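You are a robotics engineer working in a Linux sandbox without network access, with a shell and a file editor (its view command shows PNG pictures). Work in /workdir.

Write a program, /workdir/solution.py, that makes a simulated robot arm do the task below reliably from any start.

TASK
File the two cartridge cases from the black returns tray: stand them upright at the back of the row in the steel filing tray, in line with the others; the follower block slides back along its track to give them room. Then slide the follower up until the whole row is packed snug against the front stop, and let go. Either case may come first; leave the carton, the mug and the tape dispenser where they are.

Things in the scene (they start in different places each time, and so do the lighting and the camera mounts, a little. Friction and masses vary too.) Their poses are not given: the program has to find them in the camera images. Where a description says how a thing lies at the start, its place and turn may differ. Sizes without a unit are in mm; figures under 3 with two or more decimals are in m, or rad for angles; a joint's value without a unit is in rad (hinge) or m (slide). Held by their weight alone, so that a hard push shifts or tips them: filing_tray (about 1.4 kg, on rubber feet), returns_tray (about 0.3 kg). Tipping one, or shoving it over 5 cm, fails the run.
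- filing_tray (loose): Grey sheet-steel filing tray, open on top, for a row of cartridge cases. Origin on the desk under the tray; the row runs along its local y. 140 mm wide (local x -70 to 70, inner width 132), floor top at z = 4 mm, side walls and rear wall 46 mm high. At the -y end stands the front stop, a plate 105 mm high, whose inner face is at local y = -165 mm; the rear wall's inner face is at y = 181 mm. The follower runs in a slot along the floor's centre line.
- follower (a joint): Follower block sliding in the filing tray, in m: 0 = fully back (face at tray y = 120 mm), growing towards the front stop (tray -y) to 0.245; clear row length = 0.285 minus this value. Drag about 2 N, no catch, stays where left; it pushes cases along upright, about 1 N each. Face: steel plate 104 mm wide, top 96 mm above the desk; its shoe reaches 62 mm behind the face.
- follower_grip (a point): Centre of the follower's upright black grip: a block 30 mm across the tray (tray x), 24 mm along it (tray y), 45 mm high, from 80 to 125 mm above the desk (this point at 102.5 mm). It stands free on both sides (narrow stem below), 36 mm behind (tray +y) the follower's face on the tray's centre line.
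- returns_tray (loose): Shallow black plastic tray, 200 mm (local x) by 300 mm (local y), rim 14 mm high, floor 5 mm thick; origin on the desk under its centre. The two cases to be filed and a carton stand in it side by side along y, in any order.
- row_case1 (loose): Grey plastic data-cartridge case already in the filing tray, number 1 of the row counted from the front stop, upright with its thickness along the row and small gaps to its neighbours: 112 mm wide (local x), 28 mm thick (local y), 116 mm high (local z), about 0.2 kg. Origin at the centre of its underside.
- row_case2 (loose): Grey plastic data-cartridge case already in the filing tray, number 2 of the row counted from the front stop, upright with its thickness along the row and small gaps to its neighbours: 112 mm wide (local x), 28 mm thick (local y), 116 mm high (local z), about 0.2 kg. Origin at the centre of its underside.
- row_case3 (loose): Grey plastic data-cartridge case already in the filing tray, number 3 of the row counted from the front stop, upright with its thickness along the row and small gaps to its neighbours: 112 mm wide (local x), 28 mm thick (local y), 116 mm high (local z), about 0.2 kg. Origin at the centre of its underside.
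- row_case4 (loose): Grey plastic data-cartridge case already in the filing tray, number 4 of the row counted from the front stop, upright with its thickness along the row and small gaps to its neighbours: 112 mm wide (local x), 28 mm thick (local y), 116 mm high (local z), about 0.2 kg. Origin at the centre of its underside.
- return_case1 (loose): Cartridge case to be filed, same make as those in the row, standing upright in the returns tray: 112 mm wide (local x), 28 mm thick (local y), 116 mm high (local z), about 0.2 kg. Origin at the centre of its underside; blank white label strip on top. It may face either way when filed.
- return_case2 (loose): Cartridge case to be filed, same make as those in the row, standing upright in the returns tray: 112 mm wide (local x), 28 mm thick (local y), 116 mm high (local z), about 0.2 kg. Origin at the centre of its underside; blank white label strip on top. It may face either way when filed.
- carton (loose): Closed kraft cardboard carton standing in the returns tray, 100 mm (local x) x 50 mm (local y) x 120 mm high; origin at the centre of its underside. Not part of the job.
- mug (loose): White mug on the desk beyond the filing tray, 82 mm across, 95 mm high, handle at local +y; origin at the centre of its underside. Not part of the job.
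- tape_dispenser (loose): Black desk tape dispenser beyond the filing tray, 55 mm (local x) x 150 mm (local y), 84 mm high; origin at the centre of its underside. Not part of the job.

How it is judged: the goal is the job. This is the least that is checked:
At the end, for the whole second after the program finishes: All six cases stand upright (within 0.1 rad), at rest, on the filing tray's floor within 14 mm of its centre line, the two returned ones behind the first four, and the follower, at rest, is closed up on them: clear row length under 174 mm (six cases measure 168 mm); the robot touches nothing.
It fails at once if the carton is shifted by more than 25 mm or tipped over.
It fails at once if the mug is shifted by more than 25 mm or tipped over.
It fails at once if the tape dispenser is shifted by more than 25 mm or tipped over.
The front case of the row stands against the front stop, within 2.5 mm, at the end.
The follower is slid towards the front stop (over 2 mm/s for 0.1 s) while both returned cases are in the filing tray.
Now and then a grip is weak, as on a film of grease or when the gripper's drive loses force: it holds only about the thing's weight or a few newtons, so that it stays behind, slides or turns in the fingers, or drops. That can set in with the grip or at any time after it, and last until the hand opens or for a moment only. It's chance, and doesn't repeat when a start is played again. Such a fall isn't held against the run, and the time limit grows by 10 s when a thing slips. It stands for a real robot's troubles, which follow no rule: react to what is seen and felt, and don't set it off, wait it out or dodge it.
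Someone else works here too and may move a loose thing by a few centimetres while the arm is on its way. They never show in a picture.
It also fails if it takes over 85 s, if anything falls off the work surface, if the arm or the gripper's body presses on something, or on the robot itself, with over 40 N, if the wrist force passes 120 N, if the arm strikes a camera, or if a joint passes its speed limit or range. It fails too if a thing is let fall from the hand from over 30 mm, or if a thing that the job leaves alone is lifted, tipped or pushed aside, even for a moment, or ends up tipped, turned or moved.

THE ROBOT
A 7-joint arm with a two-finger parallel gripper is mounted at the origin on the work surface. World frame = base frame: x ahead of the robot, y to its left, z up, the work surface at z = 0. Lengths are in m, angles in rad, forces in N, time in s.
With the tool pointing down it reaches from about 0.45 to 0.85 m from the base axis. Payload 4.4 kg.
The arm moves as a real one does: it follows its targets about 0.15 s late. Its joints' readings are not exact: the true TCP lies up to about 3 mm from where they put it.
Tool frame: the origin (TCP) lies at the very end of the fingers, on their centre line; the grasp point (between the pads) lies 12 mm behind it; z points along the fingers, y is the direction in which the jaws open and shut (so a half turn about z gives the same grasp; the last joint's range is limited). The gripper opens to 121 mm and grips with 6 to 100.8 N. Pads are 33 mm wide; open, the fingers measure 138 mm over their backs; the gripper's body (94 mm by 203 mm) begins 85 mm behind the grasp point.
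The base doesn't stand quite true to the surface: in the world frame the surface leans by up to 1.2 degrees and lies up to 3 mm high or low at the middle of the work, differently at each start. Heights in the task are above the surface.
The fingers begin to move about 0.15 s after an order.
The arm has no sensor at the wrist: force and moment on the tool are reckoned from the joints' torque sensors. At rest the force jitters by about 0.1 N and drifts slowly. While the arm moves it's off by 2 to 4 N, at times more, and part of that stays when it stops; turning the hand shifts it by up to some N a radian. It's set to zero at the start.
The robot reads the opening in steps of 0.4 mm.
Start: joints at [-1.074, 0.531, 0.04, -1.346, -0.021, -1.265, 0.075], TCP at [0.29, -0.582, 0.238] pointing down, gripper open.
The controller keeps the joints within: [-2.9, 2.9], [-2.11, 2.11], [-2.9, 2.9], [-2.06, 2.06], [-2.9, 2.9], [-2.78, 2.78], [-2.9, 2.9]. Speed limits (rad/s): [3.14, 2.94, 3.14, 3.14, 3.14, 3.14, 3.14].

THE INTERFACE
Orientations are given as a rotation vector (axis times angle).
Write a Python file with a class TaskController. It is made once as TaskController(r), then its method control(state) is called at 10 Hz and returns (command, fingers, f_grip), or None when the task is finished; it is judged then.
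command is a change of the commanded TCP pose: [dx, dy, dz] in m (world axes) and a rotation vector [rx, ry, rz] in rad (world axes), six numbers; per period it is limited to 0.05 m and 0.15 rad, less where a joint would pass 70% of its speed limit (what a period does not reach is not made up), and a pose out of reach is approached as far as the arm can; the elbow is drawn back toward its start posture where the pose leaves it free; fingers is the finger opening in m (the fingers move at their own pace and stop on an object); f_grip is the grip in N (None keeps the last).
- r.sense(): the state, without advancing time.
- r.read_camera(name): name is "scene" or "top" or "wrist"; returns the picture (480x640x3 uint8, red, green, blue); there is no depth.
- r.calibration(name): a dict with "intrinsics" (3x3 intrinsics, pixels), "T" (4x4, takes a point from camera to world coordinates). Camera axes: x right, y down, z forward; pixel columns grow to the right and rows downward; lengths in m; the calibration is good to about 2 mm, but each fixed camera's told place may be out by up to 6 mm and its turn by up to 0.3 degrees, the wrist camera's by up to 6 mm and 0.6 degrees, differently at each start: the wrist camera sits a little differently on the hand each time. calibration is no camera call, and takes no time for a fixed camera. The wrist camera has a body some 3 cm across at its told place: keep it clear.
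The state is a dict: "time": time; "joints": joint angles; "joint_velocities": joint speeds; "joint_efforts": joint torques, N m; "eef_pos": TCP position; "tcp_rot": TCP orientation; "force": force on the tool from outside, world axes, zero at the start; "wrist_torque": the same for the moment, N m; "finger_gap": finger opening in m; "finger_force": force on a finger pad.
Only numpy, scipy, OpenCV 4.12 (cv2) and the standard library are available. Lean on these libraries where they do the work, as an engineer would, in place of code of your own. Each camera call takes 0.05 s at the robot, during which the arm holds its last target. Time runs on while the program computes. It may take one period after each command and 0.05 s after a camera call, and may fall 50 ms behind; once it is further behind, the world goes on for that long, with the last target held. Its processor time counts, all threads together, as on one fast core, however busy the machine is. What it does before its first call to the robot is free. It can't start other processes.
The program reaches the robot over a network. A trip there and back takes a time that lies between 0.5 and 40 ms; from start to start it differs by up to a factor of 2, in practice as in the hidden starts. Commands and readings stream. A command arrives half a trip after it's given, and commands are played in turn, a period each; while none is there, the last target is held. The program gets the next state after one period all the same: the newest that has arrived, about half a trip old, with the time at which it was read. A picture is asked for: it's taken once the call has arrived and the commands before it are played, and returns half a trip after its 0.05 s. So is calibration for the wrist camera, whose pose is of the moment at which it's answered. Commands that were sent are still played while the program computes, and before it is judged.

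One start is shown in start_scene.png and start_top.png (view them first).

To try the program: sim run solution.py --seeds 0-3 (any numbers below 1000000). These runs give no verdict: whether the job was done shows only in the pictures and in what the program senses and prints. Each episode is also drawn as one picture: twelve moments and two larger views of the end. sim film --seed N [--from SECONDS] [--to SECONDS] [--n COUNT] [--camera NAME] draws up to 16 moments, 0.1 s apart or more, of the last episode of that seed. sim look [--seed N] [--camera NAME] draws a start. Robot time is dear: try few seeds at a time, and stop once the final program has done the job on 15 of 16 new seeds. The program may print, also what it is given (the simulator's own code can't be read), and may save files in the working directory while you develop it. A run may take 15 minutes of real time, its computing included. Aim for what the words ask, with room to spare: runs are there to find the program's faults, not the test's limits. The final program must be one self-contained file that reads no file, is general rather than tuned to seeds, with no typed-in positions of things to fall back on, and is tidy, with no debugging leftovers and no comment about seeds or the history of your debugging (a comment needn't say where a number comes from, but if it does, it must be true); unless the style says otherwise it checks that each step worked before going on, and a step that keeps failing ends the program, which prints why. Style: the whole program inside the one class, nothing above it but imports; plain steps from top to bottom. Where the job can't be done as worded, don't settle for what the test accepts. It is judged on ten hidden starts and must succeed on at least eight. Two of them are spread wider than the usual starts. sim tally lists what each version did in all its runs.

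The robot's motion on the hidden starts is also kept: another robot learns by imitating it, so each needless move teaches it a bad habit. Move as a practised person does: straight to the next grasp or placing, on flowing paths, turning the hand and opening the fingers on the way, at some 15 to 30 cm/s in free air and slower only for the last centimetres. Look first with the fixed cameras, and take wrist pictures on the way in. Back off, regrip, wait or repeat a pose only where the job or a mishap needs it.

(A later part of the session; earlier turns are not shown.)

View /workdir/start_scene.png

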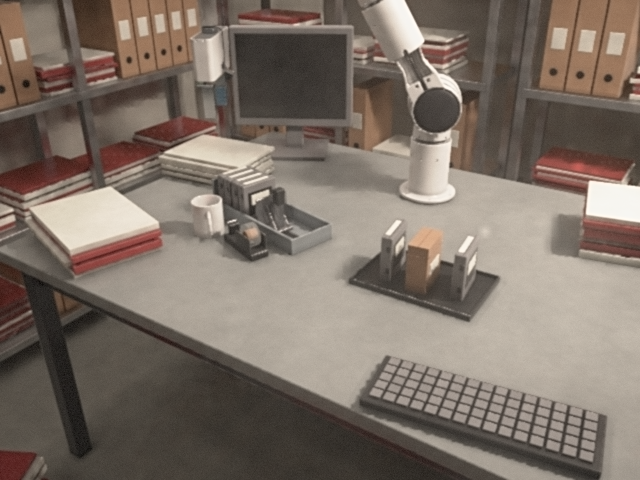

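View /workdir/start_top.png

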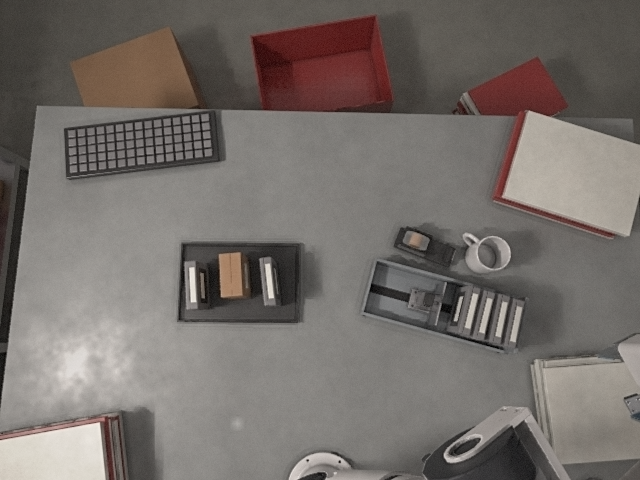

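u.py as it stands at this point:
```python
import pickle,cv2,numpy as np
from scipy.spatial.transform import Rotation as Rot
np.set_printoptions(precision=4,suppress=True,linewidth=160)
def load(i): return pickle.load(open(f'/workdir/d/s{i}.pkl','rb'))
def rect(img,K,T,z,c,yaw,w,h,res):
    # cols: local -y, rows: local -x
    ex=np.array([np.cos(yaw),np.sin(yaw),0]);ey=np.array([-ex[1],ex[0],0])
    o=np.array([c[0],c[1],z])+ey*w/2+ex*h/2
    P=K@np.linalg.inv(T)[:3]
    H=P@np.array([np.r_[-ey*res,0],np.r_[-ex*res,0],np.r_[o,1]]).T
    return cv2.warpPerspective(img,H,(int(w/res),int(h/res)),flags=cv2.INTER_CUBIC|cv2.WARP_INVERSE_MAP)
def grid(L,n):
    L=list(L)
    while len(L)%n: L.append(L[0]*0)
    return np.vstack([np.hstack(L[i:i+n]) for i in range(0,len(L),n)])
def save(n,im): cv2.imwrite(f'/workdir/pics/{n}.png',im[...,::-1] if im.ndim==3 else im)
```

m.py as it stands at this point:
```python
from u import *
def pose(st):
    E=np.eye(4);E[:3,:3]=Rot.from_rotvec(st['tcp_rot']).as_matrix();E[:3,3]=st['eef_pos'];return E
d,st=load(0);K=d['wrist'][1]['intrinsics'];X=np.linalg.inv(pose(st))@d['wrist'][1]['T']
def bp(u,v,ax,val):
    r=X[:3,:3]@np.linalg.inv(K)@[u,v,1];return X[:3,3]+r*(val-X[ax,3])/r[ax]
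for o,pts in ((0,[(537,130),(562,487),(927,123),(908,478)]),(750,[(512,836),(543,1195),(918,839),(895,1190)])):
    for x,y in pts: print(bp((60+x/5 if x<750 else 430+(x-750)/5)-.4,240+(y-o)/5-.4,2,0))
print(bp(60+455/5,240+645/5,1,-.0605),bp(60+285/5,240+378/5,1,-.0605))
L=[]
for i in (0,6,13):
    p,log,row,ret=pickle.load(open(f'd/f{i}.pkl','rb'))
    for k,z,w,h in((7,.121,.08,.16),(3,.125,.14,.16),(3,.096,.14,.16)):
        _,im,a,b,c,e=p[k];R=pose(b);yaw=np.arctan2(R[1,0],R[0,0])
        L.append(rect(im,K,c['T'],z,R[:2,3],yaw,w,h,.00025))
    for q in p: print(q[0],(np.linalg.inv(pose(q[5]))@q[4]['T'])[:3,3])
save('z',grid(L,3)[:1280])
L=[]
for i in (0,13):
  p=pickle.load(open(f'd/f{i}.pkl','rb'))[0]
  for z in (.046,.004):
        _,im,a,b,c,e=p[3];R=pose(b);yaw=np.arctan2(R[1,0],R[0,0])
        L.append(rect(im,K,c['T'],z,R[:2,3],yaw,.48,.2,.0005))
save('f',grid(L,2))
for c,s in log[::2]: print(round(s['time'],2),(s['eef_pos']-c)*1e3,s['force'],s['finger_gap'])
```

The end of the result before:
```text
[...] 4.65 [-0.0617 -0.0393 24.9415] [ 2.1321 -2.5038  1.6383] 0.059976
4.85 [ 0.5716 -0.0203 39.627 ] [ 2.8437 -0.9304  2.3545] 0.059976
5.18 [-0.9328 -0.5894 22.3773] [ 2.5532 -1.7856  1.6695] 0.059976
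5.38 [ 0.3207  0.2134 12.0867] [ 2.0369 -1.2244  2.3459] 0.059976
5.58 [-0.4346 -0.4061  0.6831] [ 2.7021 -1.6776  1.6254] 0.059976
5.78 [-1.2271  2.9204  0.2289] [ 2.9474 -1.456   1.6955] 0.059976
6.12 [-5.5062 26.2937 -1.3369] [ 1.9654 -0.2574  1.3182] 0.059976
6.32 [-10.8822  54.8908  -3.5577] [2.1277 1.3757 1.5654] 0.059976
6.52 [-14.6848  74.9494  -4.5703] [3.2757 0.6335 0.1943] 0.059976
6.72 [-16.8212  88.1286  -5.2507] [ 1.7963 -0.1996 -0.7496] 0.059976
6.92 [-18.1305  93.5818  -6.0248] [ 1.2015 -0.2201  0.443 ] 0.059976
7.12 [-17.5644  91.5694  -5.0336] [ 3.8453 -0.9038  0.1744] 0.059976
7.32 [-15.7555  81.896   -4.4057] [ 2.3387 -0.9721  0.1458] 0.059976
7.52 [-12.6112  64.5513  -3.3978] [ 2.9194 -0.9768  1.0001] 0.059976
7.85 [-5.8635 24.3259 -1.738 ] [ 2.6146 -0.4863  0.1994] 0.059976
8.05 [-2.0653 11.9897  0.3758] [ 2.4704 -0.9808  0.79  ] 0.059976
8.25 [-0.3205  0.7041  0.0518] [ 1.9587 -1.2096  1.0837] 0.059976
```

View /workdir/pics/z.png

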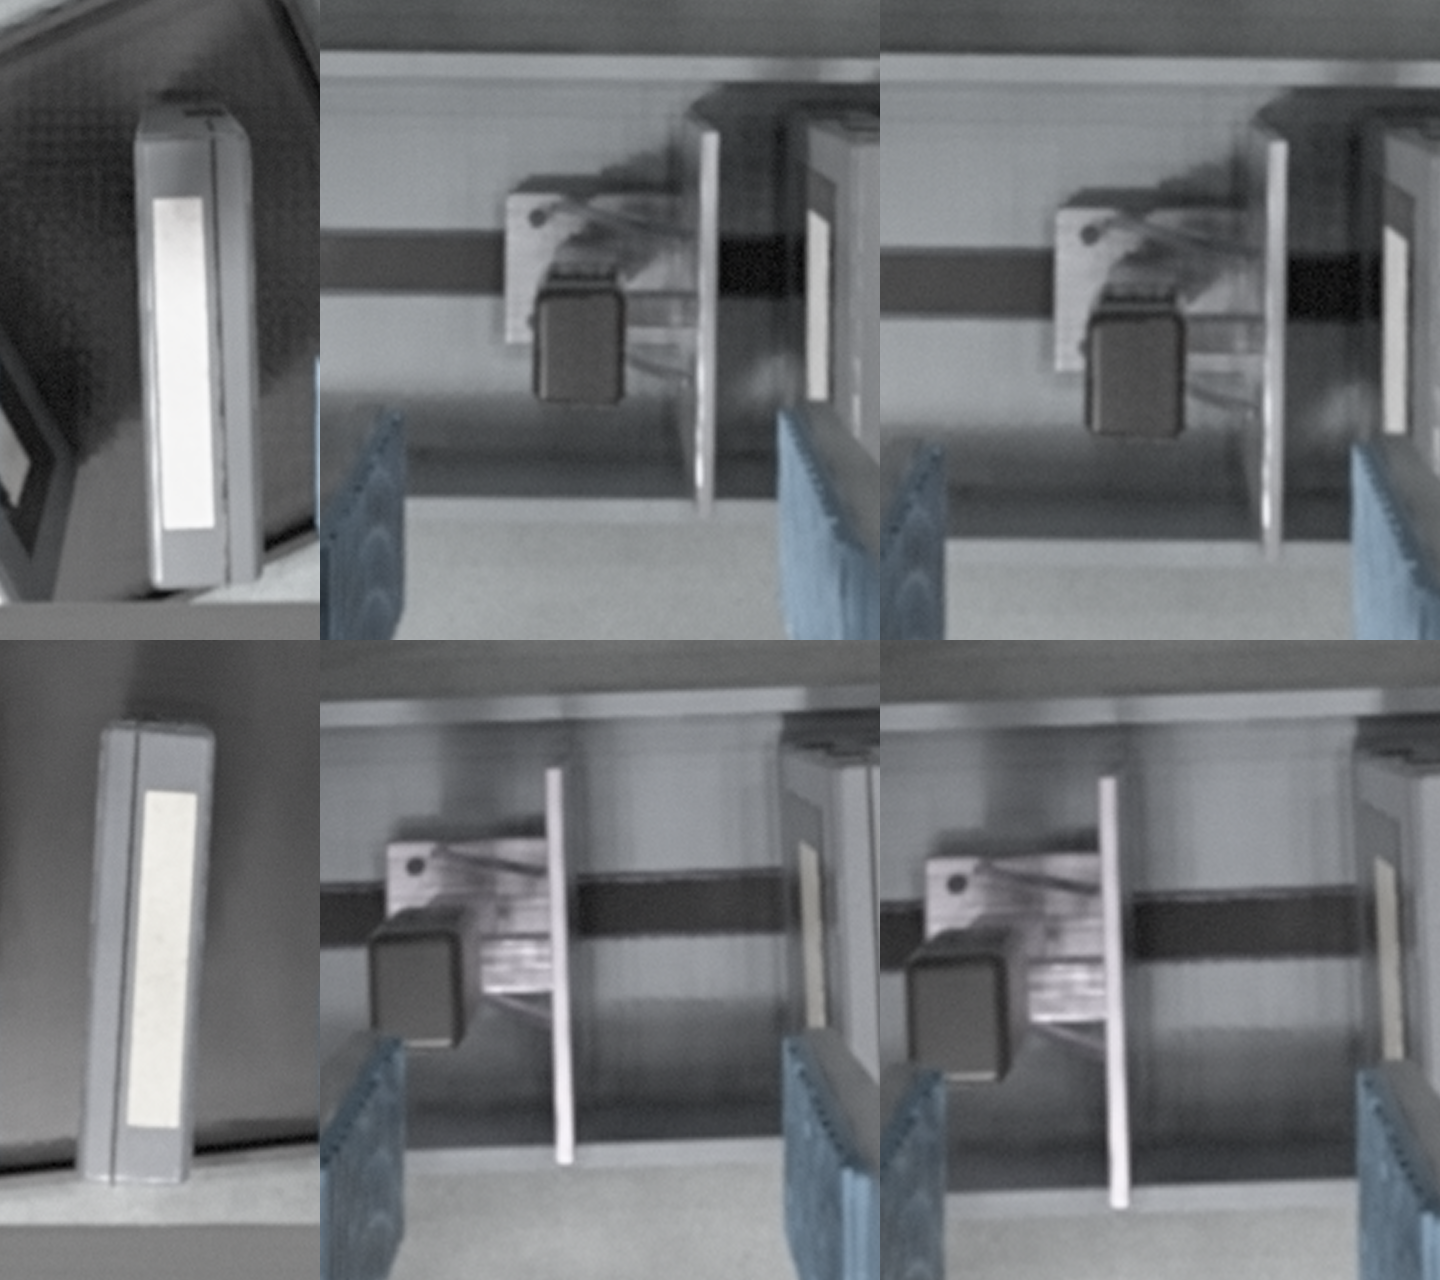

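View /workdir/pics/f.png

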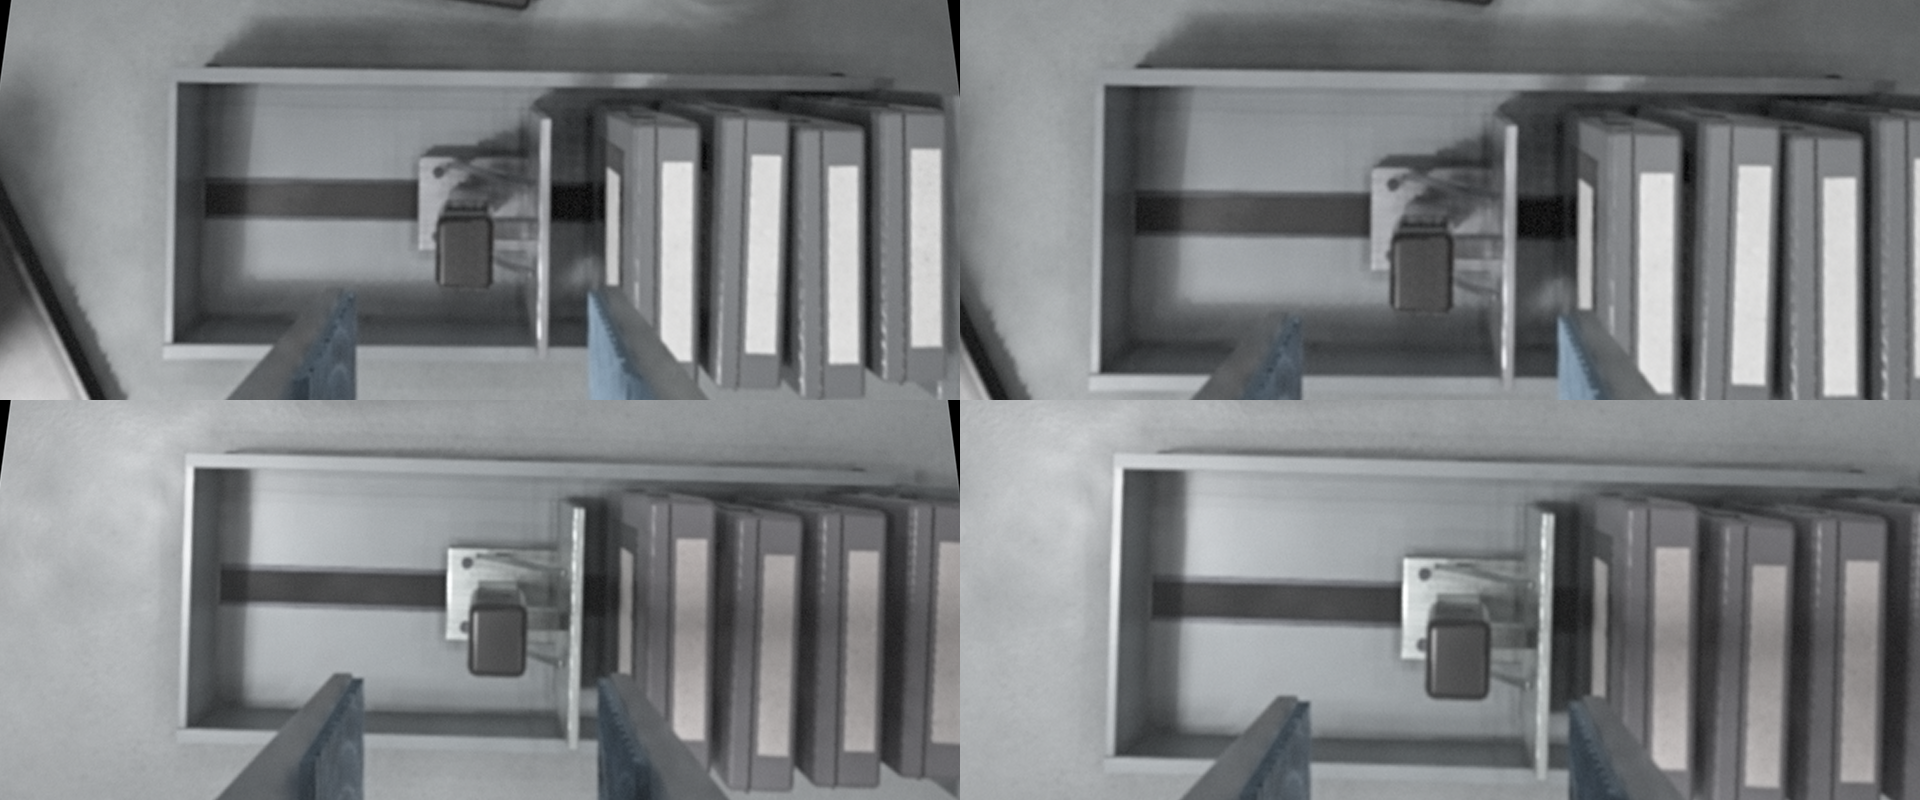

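```bash
cd /workdir; cat > vis.txt <<'E'
    # ------------------------------------------------------------------ geometry

    @staticmethod
    def frame(x=0.0, y=0.0, z=0.0, yaw=0.0, pitch=0.0, roll=0.0):
        T = np.eye(4)
        T[:3, :3] = Rotation.from_euler("ZYX", [yaw, pitch, roll]).as_matrix()
        T[:3, 3] = x, y, z
        return T

    @staticmethod
    def apply(T, points):
        return np.asarray(points, float) @ T[:3, :3].T + T[:3, 3]

    @staticmethod
    def heading(T):
        return np.arctan2(T[1, 0], T[0, 0])

    @staticmethod
    def steps(reach, step):
        count = int(round(reach / step))
        return np.arange(-count, count + 1) * step

    @staticmethod
    def tool_frame(state):
        """The measured TCP frame, turned so that its z points up the hand."""
        T = np.eye(4)
        T[:3, :3] = Rotation.from_rotvec(state["tcp_rot"]).as_matrix() * [1, -1, -1]
        T[:3, 3] = state["eef_pos"]
        return T

    # ------------------------------------------------------------------ edge models
    # A model has a row per edge sample: point, direction, signed. A signed edge
    # is brighter on its left; an unsigned one may be brighter on either side.

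    @staticmethod
    def line(a, b, count, signed=True):
        a, b = np.array(a, float), np.array(b, float)
        points = a + np.outer((np.arange(count) + 0.5) / count, b - a)
        return np.c_[points, np.tile(np.r_[(b - a) / np.linalg.norm(b - a), signed], (count, 1))]

    def patch(self, half_x, y0, y1, z, nx, ny, signed=True):
        """Outline of a level rectangle: bright inside, or dark inside if y0 > y1."""
        c = [(-half_x, y0, z), (half_x, y0, z), (half_x, y1, z), (-half_x, y1, z)]
        return np.vstack([self.line(c[i], c[(i + 1) % 4], (nx, ny)[i % 2], signed) for i in range(4)])

    def moved(self, T, model):
        return np.c_[self.apply(T, model[:, :3]), model[:, 3:6] @ T[:3, :3].T, model[:, 6]]

    def label_model(self):
        return self.patch(0.042, -0.0105, 0.0025, self.CASE_H, 12, 3)

    def case_model(self):
        outline = self.patch(self.CASE_W / 2, -self.CASE_T / 2, self.CASE_T / 2, self.CASE_H, 10, 2, False)
        seam = self.line((-0.05, 0.0058, self.CASE_H), (0.05, 0.0058, self.CASE_H), 6)
        return np.vstack([self.label_model(), outline, seam])

    def follower_model(self):
        plate = self.patch(0.052, 0.0, 0.004, 0.096, 14, 1)
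        grip = self.patch(0.0145, 0.0475, 0.0245, 0.124, 5, 4)
        return np.vstack([plate, grip])

    def tray_model(self):
        parts = [self.line((0.011, 0.18, 0.004), (0.011, -0.02, 0.004), 24),
                 self.line((-0.011, -0.02, 0.004), (-0.011, 0.18, 0.004), 24),
                 self.line((-0.064, 0.181, 0.046), (0.064, 0.181, 0.046), 16),
                 self.line((-0.068, 0.185, 0.046), (0.068, 0.185, 0.046), 12, False)]
        parts += [self.line((x, -0.1, 0.046), (x, 0.18, 0.046), 18, False) for x in (-0.071, -0.065, 0.065, 0.071)]
        parts += [self.moved(case, self.label_model()) for case in self.row]
        return np.vstack(parts)

    def pad_model(self, gap):
        parts = []
        for side in (-1, 1):
            y = side * gap / 2
            c = [(0.0155, y + side * 0.0025, 0), (0.0155, y, 0), (-0.0155, y, 0), (-0.0155, y, 0.02)][::side]
            parts += [self.line(c[i], c[i + 1], n) for i, n in enumerate((3, 12, 8)[::side])]
        return np.vstack(parts)

    # ------------------------------------------------------------------ pictures

    def make_view(self, image, intrinsics, camera):
        shade = np.log(cv2.cvtColor(image, cv2.COLOR_RGB2GRAY).astype(np.float32) + 15)
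        return SimpleNamespace(image=image, shade=shade, eye=camera[:3, 3],
                               P=intrinsics @ np.linalg.inv(camera)[:3], clear=np.ones(shade.shape, np.float32))

    def project(self, view, points):
        p = self.apply(view.P, points)
        return p[..., :2] / p[..., 2:]

    @staticmethod
    def sample(image, pixels):
        return cv2.remap(image, pixels.astype(np.float32), None, cv2.INTER_LINEAR)

    def hide(self, view, T, xs, ys, zs):
        """Masks the part of a view that a box covers."""
        corners = self.project(view, self.apply(T, list(product(xs, ys, zs))))
        cv2.fillConvexPoly(view.clear, cv2.convexHull(corners.astype(np.int32)), 0)

    def hand_view(self, image, tool, gap):
        view = self.make_view(image, self.wrist_intrinsics, tool @ self.wrist_mount)
        view.tool = tool
        self.hide(view, tool, (-0.047, 0.0165), (-0.1, 0.1), (0.097, 0.1))
        for side in (-1, 1):
            self.hide(view, tool, (-0.018, 0.019), side * (gap / 2 + np.array([-0.001, 0.01])), (0, 0.09))
            self.hide(view, tool, (-0.018, 0.021), side * (gap / 2 + np.array([0.0, 0.06])), (0.09, 0.097))
        return view

    def image_edges(self, view, T, model):
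        """Pixels of a model's samples, and the unit normals towards their bright side."""
        pixels = self.project(view, self.apply(T, model[:, :3]))
        along = self.project(view, self.apply(T, model[:, :3] + 0.001 * model[:, 3:6])) - pixels
        return pixels, along[:, ::-1] * [1, -1] / np.linalg.norm(along, axis=1, keepdims=True)

    def search(self, view, model, poses, xs=(0,), ys=(0,), zs=(0,), blur=1.5):
        """Tries every pose with every shift along its own axes; returns the best and its edge contrast."""
        shade = cv2.GaussianBlur(view.shade, (0, 0), blur)
        shade[view.clear == 0] = np.nan
        shade[[0, -1]] = shade[:, [0, -1]] = np.nan
        shifts = np.array(list(product(xs, ys, zs)), float)
        best, best_score = poses[0], -np.inf
        for T in poses:
            across = (self.image_edges(view, T, model)[1] * blur).astype(np.float32)
            P = view.P @ T
            p = self.apply(P, model[:, :3]).astype(np.float32) + (shifts @ P[:, :3].T).astype(np.float32)[:, None]
            pixels = p[..., :2] / p[..., 2:]
            rise = np.nan_to_num(self.sample(shade, pixels + across) - self.sample(shade, pixels - across))
            scores = np.tanh(np.where(model[:, 6] > 0, rise, 0.7 * np.abs(rise)) / 0.2).mean(axis=1)
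            if scores.max() > best_score:
                best, best_score = T @ self.frame(*shifts[scores.argmax()]), scores.max()
        return best, best_score

    def refine(self, view, model, T, slack, reaches=(4, 2)):
        """Fits a pose to the nearest image edges, with `slack` as the prior spread of its six coordinates.
        Returns the pose and the share of the visible samples that lie on an edge."""
        slack = np.array(slack, float)
        u = np.zeros(6)
        for reach in reaches:
            pixels, normals = self.image_edges(view, T @ self.frame(*u * slack), model)
            offsets = self.steps(reach, 0.25)
            probes = pixels[:, None] + normals[:, None] * offsets[:, None]
            rise = self.sample(view.shade, probes + normals[:, None]) - self.sample(view.shade, probes - normals[:, None])
            rise = gaussian_filter1d(np.where(model[:, 6:] > 0, rise, np.abs(rise)), 2, axis=1, mode="nearest")
            visible = self.sample(view.clear, probes).min(axis=1) > 0.99
            found = offsets[rise.argmax(axis=1)]
            use = visible & (rise.max(axis=1) > 0.04) & (np.abs(found) < reach)
            if use.sum() < 8:
                return T, 0.0
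            nudged = [self.project(view, self.apply(T @ self.frame(*(u + e) * slack), model[:, :3])) for e in 0.01 * np.eye(6)]
            slope = ((np.array(nudged) - pixels) * normals).sum(axis=2).T[use] / 0.01
            wanted = found[use] + slope @ u
            A, b = np.vstack([slope, 0.5 * np.eye(6)]), np.r_[wanted, np.zeros(6)]
            u = least_squares(lambda v: A @ v - b, u, lambda v: A.copy(), loss="soft_l1", f_scale=0.4, max_nfev=15).x
        hits = np.sum(np.abs(slope @ u - wanted) < 1.0)
        return T @ self.frame(*u * slack), hits / max(visible.sum(), 0.4 * len(model))

    # ------------------------------------------------------------------ finding things

    def calibrate_wrist(self, image, gap):
        """Shifts the wrist camera's told mount until the blue pads appear where they are."""
        view = self.make_view(image, self.wrist_intrinsics, self.wrist_mount)
        red, _, blue = cv2.split(np.log(image.astype(np.float32) + 15))
        model, span = self.pad_model(gap), self.steps(0.01, 0.001)
        grey, view.shade = view.shade, 2 * (red - blue)
        pads, _ = self.search(view, model, [np.eye(4)], span, span, span[2:-2:2], blur=2.5)
        view.shade, model[:, 6], span = grey, False, self.steps(0.002, 0.0005)
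        pads, _ = self.search(view, model, [pads], span, span, 2 * span, blur=1.0)
        pads, share = self.refine(view, model, pads, (0.004, 0.004, 0.004, 0.008, 0, 0), (3, 2))
        self.wrist_mount = np.linalg.inv(pads) @ self.wrist_mount
        return pads, share

    def find_labels(self, view):
        """Rough poses of the standing cases within reach, from their label strips, the clearest first."""
        cell, half, found = 0.002, 330, []
        centre = self.frame(sum(self.REACH) / 2, 0, self.FLOOR)
        for yaw in np.radians(np.arange(-90, 90, 6)):
            T = centre @ self.frame(yaw=yaw) @ self.frame(-half * cell, -half * cell)
            warp = (view.P @ T @ self.frame(z=self.CASE_H))[:, [0, 1, 3]] * [cell, cell, 1]
            plan = cv2.warpPerspective(view.shade, warp, (2 * half, 2 * half), flags=cv2.INTER_LINEAR | cv2.WARP_INVERSE_MAP)
            flank, end = cv2.blur(plan, (13, 3)), cv2.blur(plan, (3, 5))
            ridge = cv2.erode(cv2.blur(plan, (1, 5)), np.ones((1, 13))) - np.maximum(np.roll(flank, 6, 0), np.roll(flank, -6, 0))
            ridge = np.minimum(ridge, np.minimum(np.roll(ridge, 13, 1), np.roll(ridge, -13, 1)))
            ends = np.minimum(*[np.roll(end, 18 * s, 1) - np.roll(end, 24 * s, 1) for s in (-1, 1)])
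            score = np.minimum(ridge, 1.5 * ends)
            for i, j in np.argwhere((score > 0.12) & (score == cv2.dilate(score, np.ones((9, 9))))):
                found.append((score[i, j], T @ self.frame(j * cell, i * cell)))
        labels = []
        for _, T in sorted(found, key=lambda item: -item[0]):
            reachable = self.REACH[0] < np.hypot(*T[:2, 3]) < self.REACH[1]
            if reachable and all(np.linalg.norm(T[:3, 3] - other[:3, 3]) > 0.018 for other in labels):
                labels.append(T)
        return labels

    def fit_case(self, view, guess, reach=0.006, turn=0.06, height=0.0):
        """Pose of a standing case near a guess, facing either way, and how well it fits."""
        label, _ = self.search(view, self.label_model(), [guess @ self.frame(yaw=a) for a in self.steps(turn, 0.06)],
                               self.steps(reach, 0.004), self.steps(reach, 0.002), blur=2.0 if height else 1.0)
        slack = (0.005, 0.005, height, 0.1, 0, 0)
        label, share = self.refine(view, self.label_model(), label, slack)
        case, _ = self.search(view, self.case_model(), [label, label @ self.frame(y=-0.008, yaw=np.pi)], blur=0.8)
        return case, share

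    def fit_follower(self, view, ys):
        """Tray y of the follower's face, out of the candidates, and its edge contrast."""
        T, score = self.search(view, self.follower_model(), [self.tray], ys=ys, blur=1.0)
        return (np.linalg.inv(self.tray) @ T)[1, 3], score
E
cat > head.txt <<'E'
from itertools import product
from types import SimpleNamespace

import cv2
import numpy as np
from scipy.ndimage import gaussian_filter1d
from scipy.optimize import least_squares
from scipy.spatial.transform import Rotation
class V:
    CASE_W,CASE_T,CASE_H=.112,.028,.116
    REACH=(.36,.9);FLOOR=.004
E
cat head.txt vis.txt > v.py; cat > t1.py <<'E'
from u import *
from v import V
import time
cv2.setNumThreads(1)
def six(T): return np.r_[T[:3,3]*1e3,np.degrees(Rot.from_matrix(T[:3,:3]).as_euler('ZYX'))].round(1)
def draw(s,v,T,m,im,c=(255,0,0)):
    for p in s.project(v,s.apply(T,m[:,:3])): cv2.circle(im,tuple((p*16).astype(int)),12,c,-1,cv2.LINE_AA,4)
out=[];PP=[]
for i in range(16):
    s=V();d,st=load(i);s.wrist_intrinsics=d['wrist'][1]['intrinsics'];s.wrist_mount=np.linalg.inv(s.tool_frame(st))@d['wrist'][1]['T']
    t=time.time();p,sh=s.calibrate_wrist(d['wrist'][0],st['finger_gap']);PP.append(six(p))
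    v=s.make_view(d['top'][0],d['top'][1]['intrinsics'],d['top'][1]['T'])
    C=[s.fit_case(v,T) for T in s.find_labels(v)[:10]]
    shs=np.round([c[1] for c in C],2);C=[c[0] for c in C if c[1]>.8]
    P=np.array([c[:2,3] for c in C]);m=(np.linalg.norm(P[:,None]-P,axis=2)<.125).sum(1)>=4
    row=[c for c,k in zip(C,m) if k];yaw=np.angle(sum(np.exp(2j*s.heading(c)) for c in row))/2;s.row=[]
    T,sc=s.search(v,s.tray_model(),[s.frame(*P[m].mean(0),0,yaw+a+b)@s.frame(y=.098) for a in (0,np.pi) for b in s.steps(.08,.02)],s.steps(.01,.002),s.steps(.016,.002),blur=1)
    s.tray,ts=s.refine(v,s.tray_model(),T,(.005,.005,0,.03,0,0),(2,1.5))
    f=s.fit_follower(v,np.arange(-.05,.121,.001))
    print(i,six(p),round(sh,2),shs,len(row),six(s.tray),round(sc,2),round(ts,2),np.round(f,3),round(time.time()-t,2))
    if i in(0,6,13):
        pics,log,_,ret=pickle.load(open(f'd/f{i}.pkl','rb'));T0=s.tray;row=sorted([np.linalg.inv(T0)@c for c in row],key=lambda c:c[1,3])
        print('   ',[six(c)[[0,1,3]] for c in row])
        for k,(tag,im,a,b,c,e) in enumerate(pics):
            if k==0: continue
            t=time.time();w=s.hand_view(im,s.tool_frame(b),b['finger_gap']);o=(im*(.6+.4*w.clear[...,None])).astype(np.uint8)
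            if k<6:
                T,sc=s.search(w,s.tray_model(),[T0@s.frame(yaw=a) for a in s.steps(.02,.02)],s.steps(.016,.002),s.steps(.024,.002))
                s.tray,ts=s.refine(w,s.tray_model(),T,(.005,.005,.006,.03,.008,.008));f=s.fit_follower(w,np.arange(-.05,.121,.0005))
                cs=s.fit_case(w,s.tray@row[-1],height=.005)
                print('   ',tag,six(s.tray),round(sc,2),round(ts,2),np.round(f,4),six(np.linalg.inv(s.tray)@cs[0]),round(cs[1],2),((b['eef_pos']-a['eef_pos'])*1e3).round(),round(time.time()-t,3))
                draw(s,w,s.tray,s.tray_model(),o);draw(s,w,s.tray@s.frame(y=f[0]),s.follower_model(),o,(0,255,0));draw(s,w,cs[0],s.case_model(),o,(0,0,255))
            else:
                cs=s.fit_case(w,s.frame(*ret[0,1:3],.005,ret[0,3]),.045,.36,.006);print('   ',tag,six(cs[0]),cs[1],round(time.time()-t,3));draw(s,w,cs[0],s.case_model(),o)
            if k in(2,5,6):out.append(o)
print(np.mean(PP,0),np.std(PP,0))
save('w',grid(out,3))
E
OPENBLAS_NUM_THREADS=1 python3 t1.py
```

View /workdir/pics/w.png

```text
0 [-3.1 -0.6  3.2  0.4  0.   0. ] 1.0 [1.   0.9  0.93 1.   0.97 1.  ] 4 [ 497.8 -109.4    0.   -14.     0.     0. ] 0.62 0.68 [0.002 0.755] 0.28
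    [array([   3.5, -146.8,    0.8]), array([  -3.5, -113.4,    0.8]), array([  0.4, -80.7,  -1.1]), array([ -3. , -45.3,   0.4])]
    mv [ 496.3 -100.7    2.6  -13.9   -0.1    0.2] 0.52 0.55 [0.     0.5909] [ -5.4 -44.5  -9.7   0.4   0.    0. ] 1.0 [ 7. 17. -0.] 0.021
    mv [ 495.2 -102.7   -0.1  -14.     0.2    0.7] 0.58 0.58 [0.001  0.8162] [ -5.  -45.3   4.9   0.2   0.    0. ] 1.0 [ 5. 11. -0.] 0.02
    still [ 491.8 -108.5   -0.3  -14.7    0.5    0.3] 0.51 0.64 [0.     0.8001] [ -4.8 -45.8   7.4   0.3   0.    0. ] 0.96 [0. 0. 0.] 0.019
    mv [ 492.  -110.6   -3.3  -14.7    0.2    0.3] 0.47 0.59 [0.0015 0.6519] [  5.  -44.7   0.5   0.3   0.   -0. ] 0.75 [ -0.   0. -13.] 0.019
    still [ 492.3 -109.2   -0.4  -14.9   -0.1    0.9] 0.47 0.55 [0.001  0.6431] [ -4.4 -46.7   0.2   0.5   0.    0. ] 1.0 [ 0. -0.  0.] 0.019
    mv [515.  240.6  -1.1 169.5   0.    0. ] 1.0 0.021
    still [513.7 231.2  -2.7 169.6   0.    0. ] 1.0 0.021
1 [-2.2  4.8  2.9  0.2  0.   0. ] 0.96 [1.   0.93 0.97 0.97 1.   0.93 0.8  0.87] 5 [570.4 270.3   0.   12.9   0.    0. ] 0.62 0.61 [0.009 0.535] 0.3
2 [-4.1 -0.6  0.4 -0.3  0.   0. ] 0.98 [0.97 1.   1.   1.   1.   1.   0.5  0.37] 4 [ 554.2 -136.8    0.   -11.7    0.     0. ] 0.61 0.72 [0.01  0.615] 0.3
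3 [-0.1  0.8  4.5  0.7  0.   0. ] 0.89 [1.   0.93 0.93 0.93 1.   1.   0.6  0.37] 4 [508.  103.9   0.    2.3   0.    0. ] 0.68 0.64 [-0.014  0.58 ] 0.29
4 [ 1.3  0.5 -3.1  0.3  0.   0. ] 0.89 [1.   0.97 0.93 1.   1.   0.97 0.77 0.9  0.47 0.27] 4 [ 584.5 -119.4    0.   -12.2    0.     0. ] 0.59 0.79 [0.028 0.503] 0.3
5 [ 4.6 -0.9 -1.  -0.2  0.   0. ] 0.78 [1.   0.97 0.97 0.9  0.97 1.   0.53 0.77 0.4 ] 4 [537.3 294.4   0.   -6.4   0.    0. ] 0.68 0.63 [0.008 0.431] 0.27
6 [-0.3 -1.1  5.9  0.2  0.   0. ] 0.98 [0.97 1.   1.   1.   0.87 1.  ] 4 [ 428.1 -155.7    0.    -3.5    0.     0. ] 0.49 0.68 [0.037 0.605] 0.26
    [array([  -1.7, -149.6,   -0.7]), array([   5.2, -113.6,   -0.5]), array([ -1. , -79.4,   0.5]), array([ -1.5, -47.1,   0.8])]
    mv [ 430.1 -142.7    0.8   -3.1    0.5   -0.1] 0.48 0.54 [0.035 0.47 ] [ -1.9 -48.    2.7   0.5   0.    0. ] 0.67 [ 4. 14.  0.] 0.018
    mv [ 429.3 -146.9    0.9   -3.6    0.8    0.1] 0.49 0.6 [0.036  0.7423] [ -4.9 -47.5   4.    0.5   0.    0. ] 1.0 [3. 8. 0.] 0.017
    still [ 427.5 -152.3    1.8   -4.3    0.6    0.4] 0.49 0.65 [0.0365 0.7035] [ -4.1 -46.2   6.1   0.8   0.    0. ] 0.96 [0. 0. 0.] 0.017
    mv [ 427.4 -152.2   -5.4   -4.3    1.     0.2] 0.47 0.57 [0.0365 0.7106] [ -5.3 -47.5   1.8   0.7   0.    0. ] 1.0 [ -0.   0. -12.] 0.017
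    still [ 428.2 -154.     1.8   -4.6    0.3    2.3] 0.43 0.63 [0.0415 0.6254] [  6.2 -29.8  36.9   1.1   0.    0. ] 0.81 [ 0. -0.  0.] 0.019
    mv [476.7 256.5  14.5  12.4   0.    0. ] 0.5217391304347826 0.018
    still [474.  249.5  -1.6   8.6   0.    0. ] 1.0 0.019
7 [-0.4  1.9  3.2  0.3  0.   0. ] 0.98 [1.   1.   0.97 0.93 1.   1.   0.33 0.67 0.53 0.4 ] 4 [494.3 224.1   0.   -7.6   0.    0. ] 0.64 0.66 [0.033 0.557] 0.28
8 [-1.2  2.1  3.1 -0.4  0.   0. ] 0.98 [1.   0.97 0.9  0.97 0.97 1.   0.43] 4 [ 547.9 -139.8    0.     8.2    0.     0. ] 0.55 0.67 [0.021 0.702] 0.27
9 [ 0.6 -2.1  2.9 -0.   0.   0. ] 0.98 [1.   1.   0.93 0.93 1.   1.   0.56] 4 [514.7 125.6   0.    8.    0.    0. ] 0.62 0.72 [0.023 0.71 ] 0.28
10 [-2.9  4.7 -1.3  0.2  0.   0. ] 1.0 [1.   1.   1.   0.93 0.97 0.93] 4 [ 518.  -138.1    0.    -9.9    0.     0. ] 0.59 0.61 [0.005 0.681] 0.28
11 [-4.4 -2.  -0.7 -0.2  0.   0. ] 0.98 [1.   1.   1.   1.   1.   0.97 0.47] 4 [ 498.9 -151.     0.   -13.4    0.     0. ] 0.54 0.66 [0.021 0.698] 0.27
/workdir/t1.py:17: RuntimeWarning: Mean of empty slice.
  T,sc=s.search(v,s.tray_model(),[s.frame(*P[m].mean(0),0,yaw+a+b)@s.frame(y=.098) for a in (0,np.pi) for b in s.steps(.08,.02)],s.steps(.01,.002),s.steps(.016,.002),blur=1)
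numpy/_core/_methods.py:136: RuntimeWarning: invalid value encountered in divide
  ret = um.true_divide(
numpy/linalg/_linalg.py:2431: RuntimeWarning: invalid value encountered in det
  r = _umath_linalg.det(a, signature=signature)
Traceback (most recent call last):
  File "/workdir/t1.py", line 20, in <module>
    print(i,six(p),round(sh,2),shs,len(row),six(s.tray),round(sc,2),round(ts,2),np.round(f,3),round(time.time()-t,2))
                                            ~~~^^^^^^^^
  File "/workdir/t1.py", line 5, in six
    def six(T): return np.r_[T[:3,3]*1e3,np.degrees(Rot.from_matrix(T[:3,:3]).as_euler('ZYX'))].round(1)
                                                    ~~~~~~~~~~~~~~~^^^^^^^^^^
  File "scipy/spatial/transform/_rotation.pyx", line 1159, in scipy.spatial.transform._rotation.Rotation.from_matrix
numpy.linalg.LinAlgError: SVD did not converge
```

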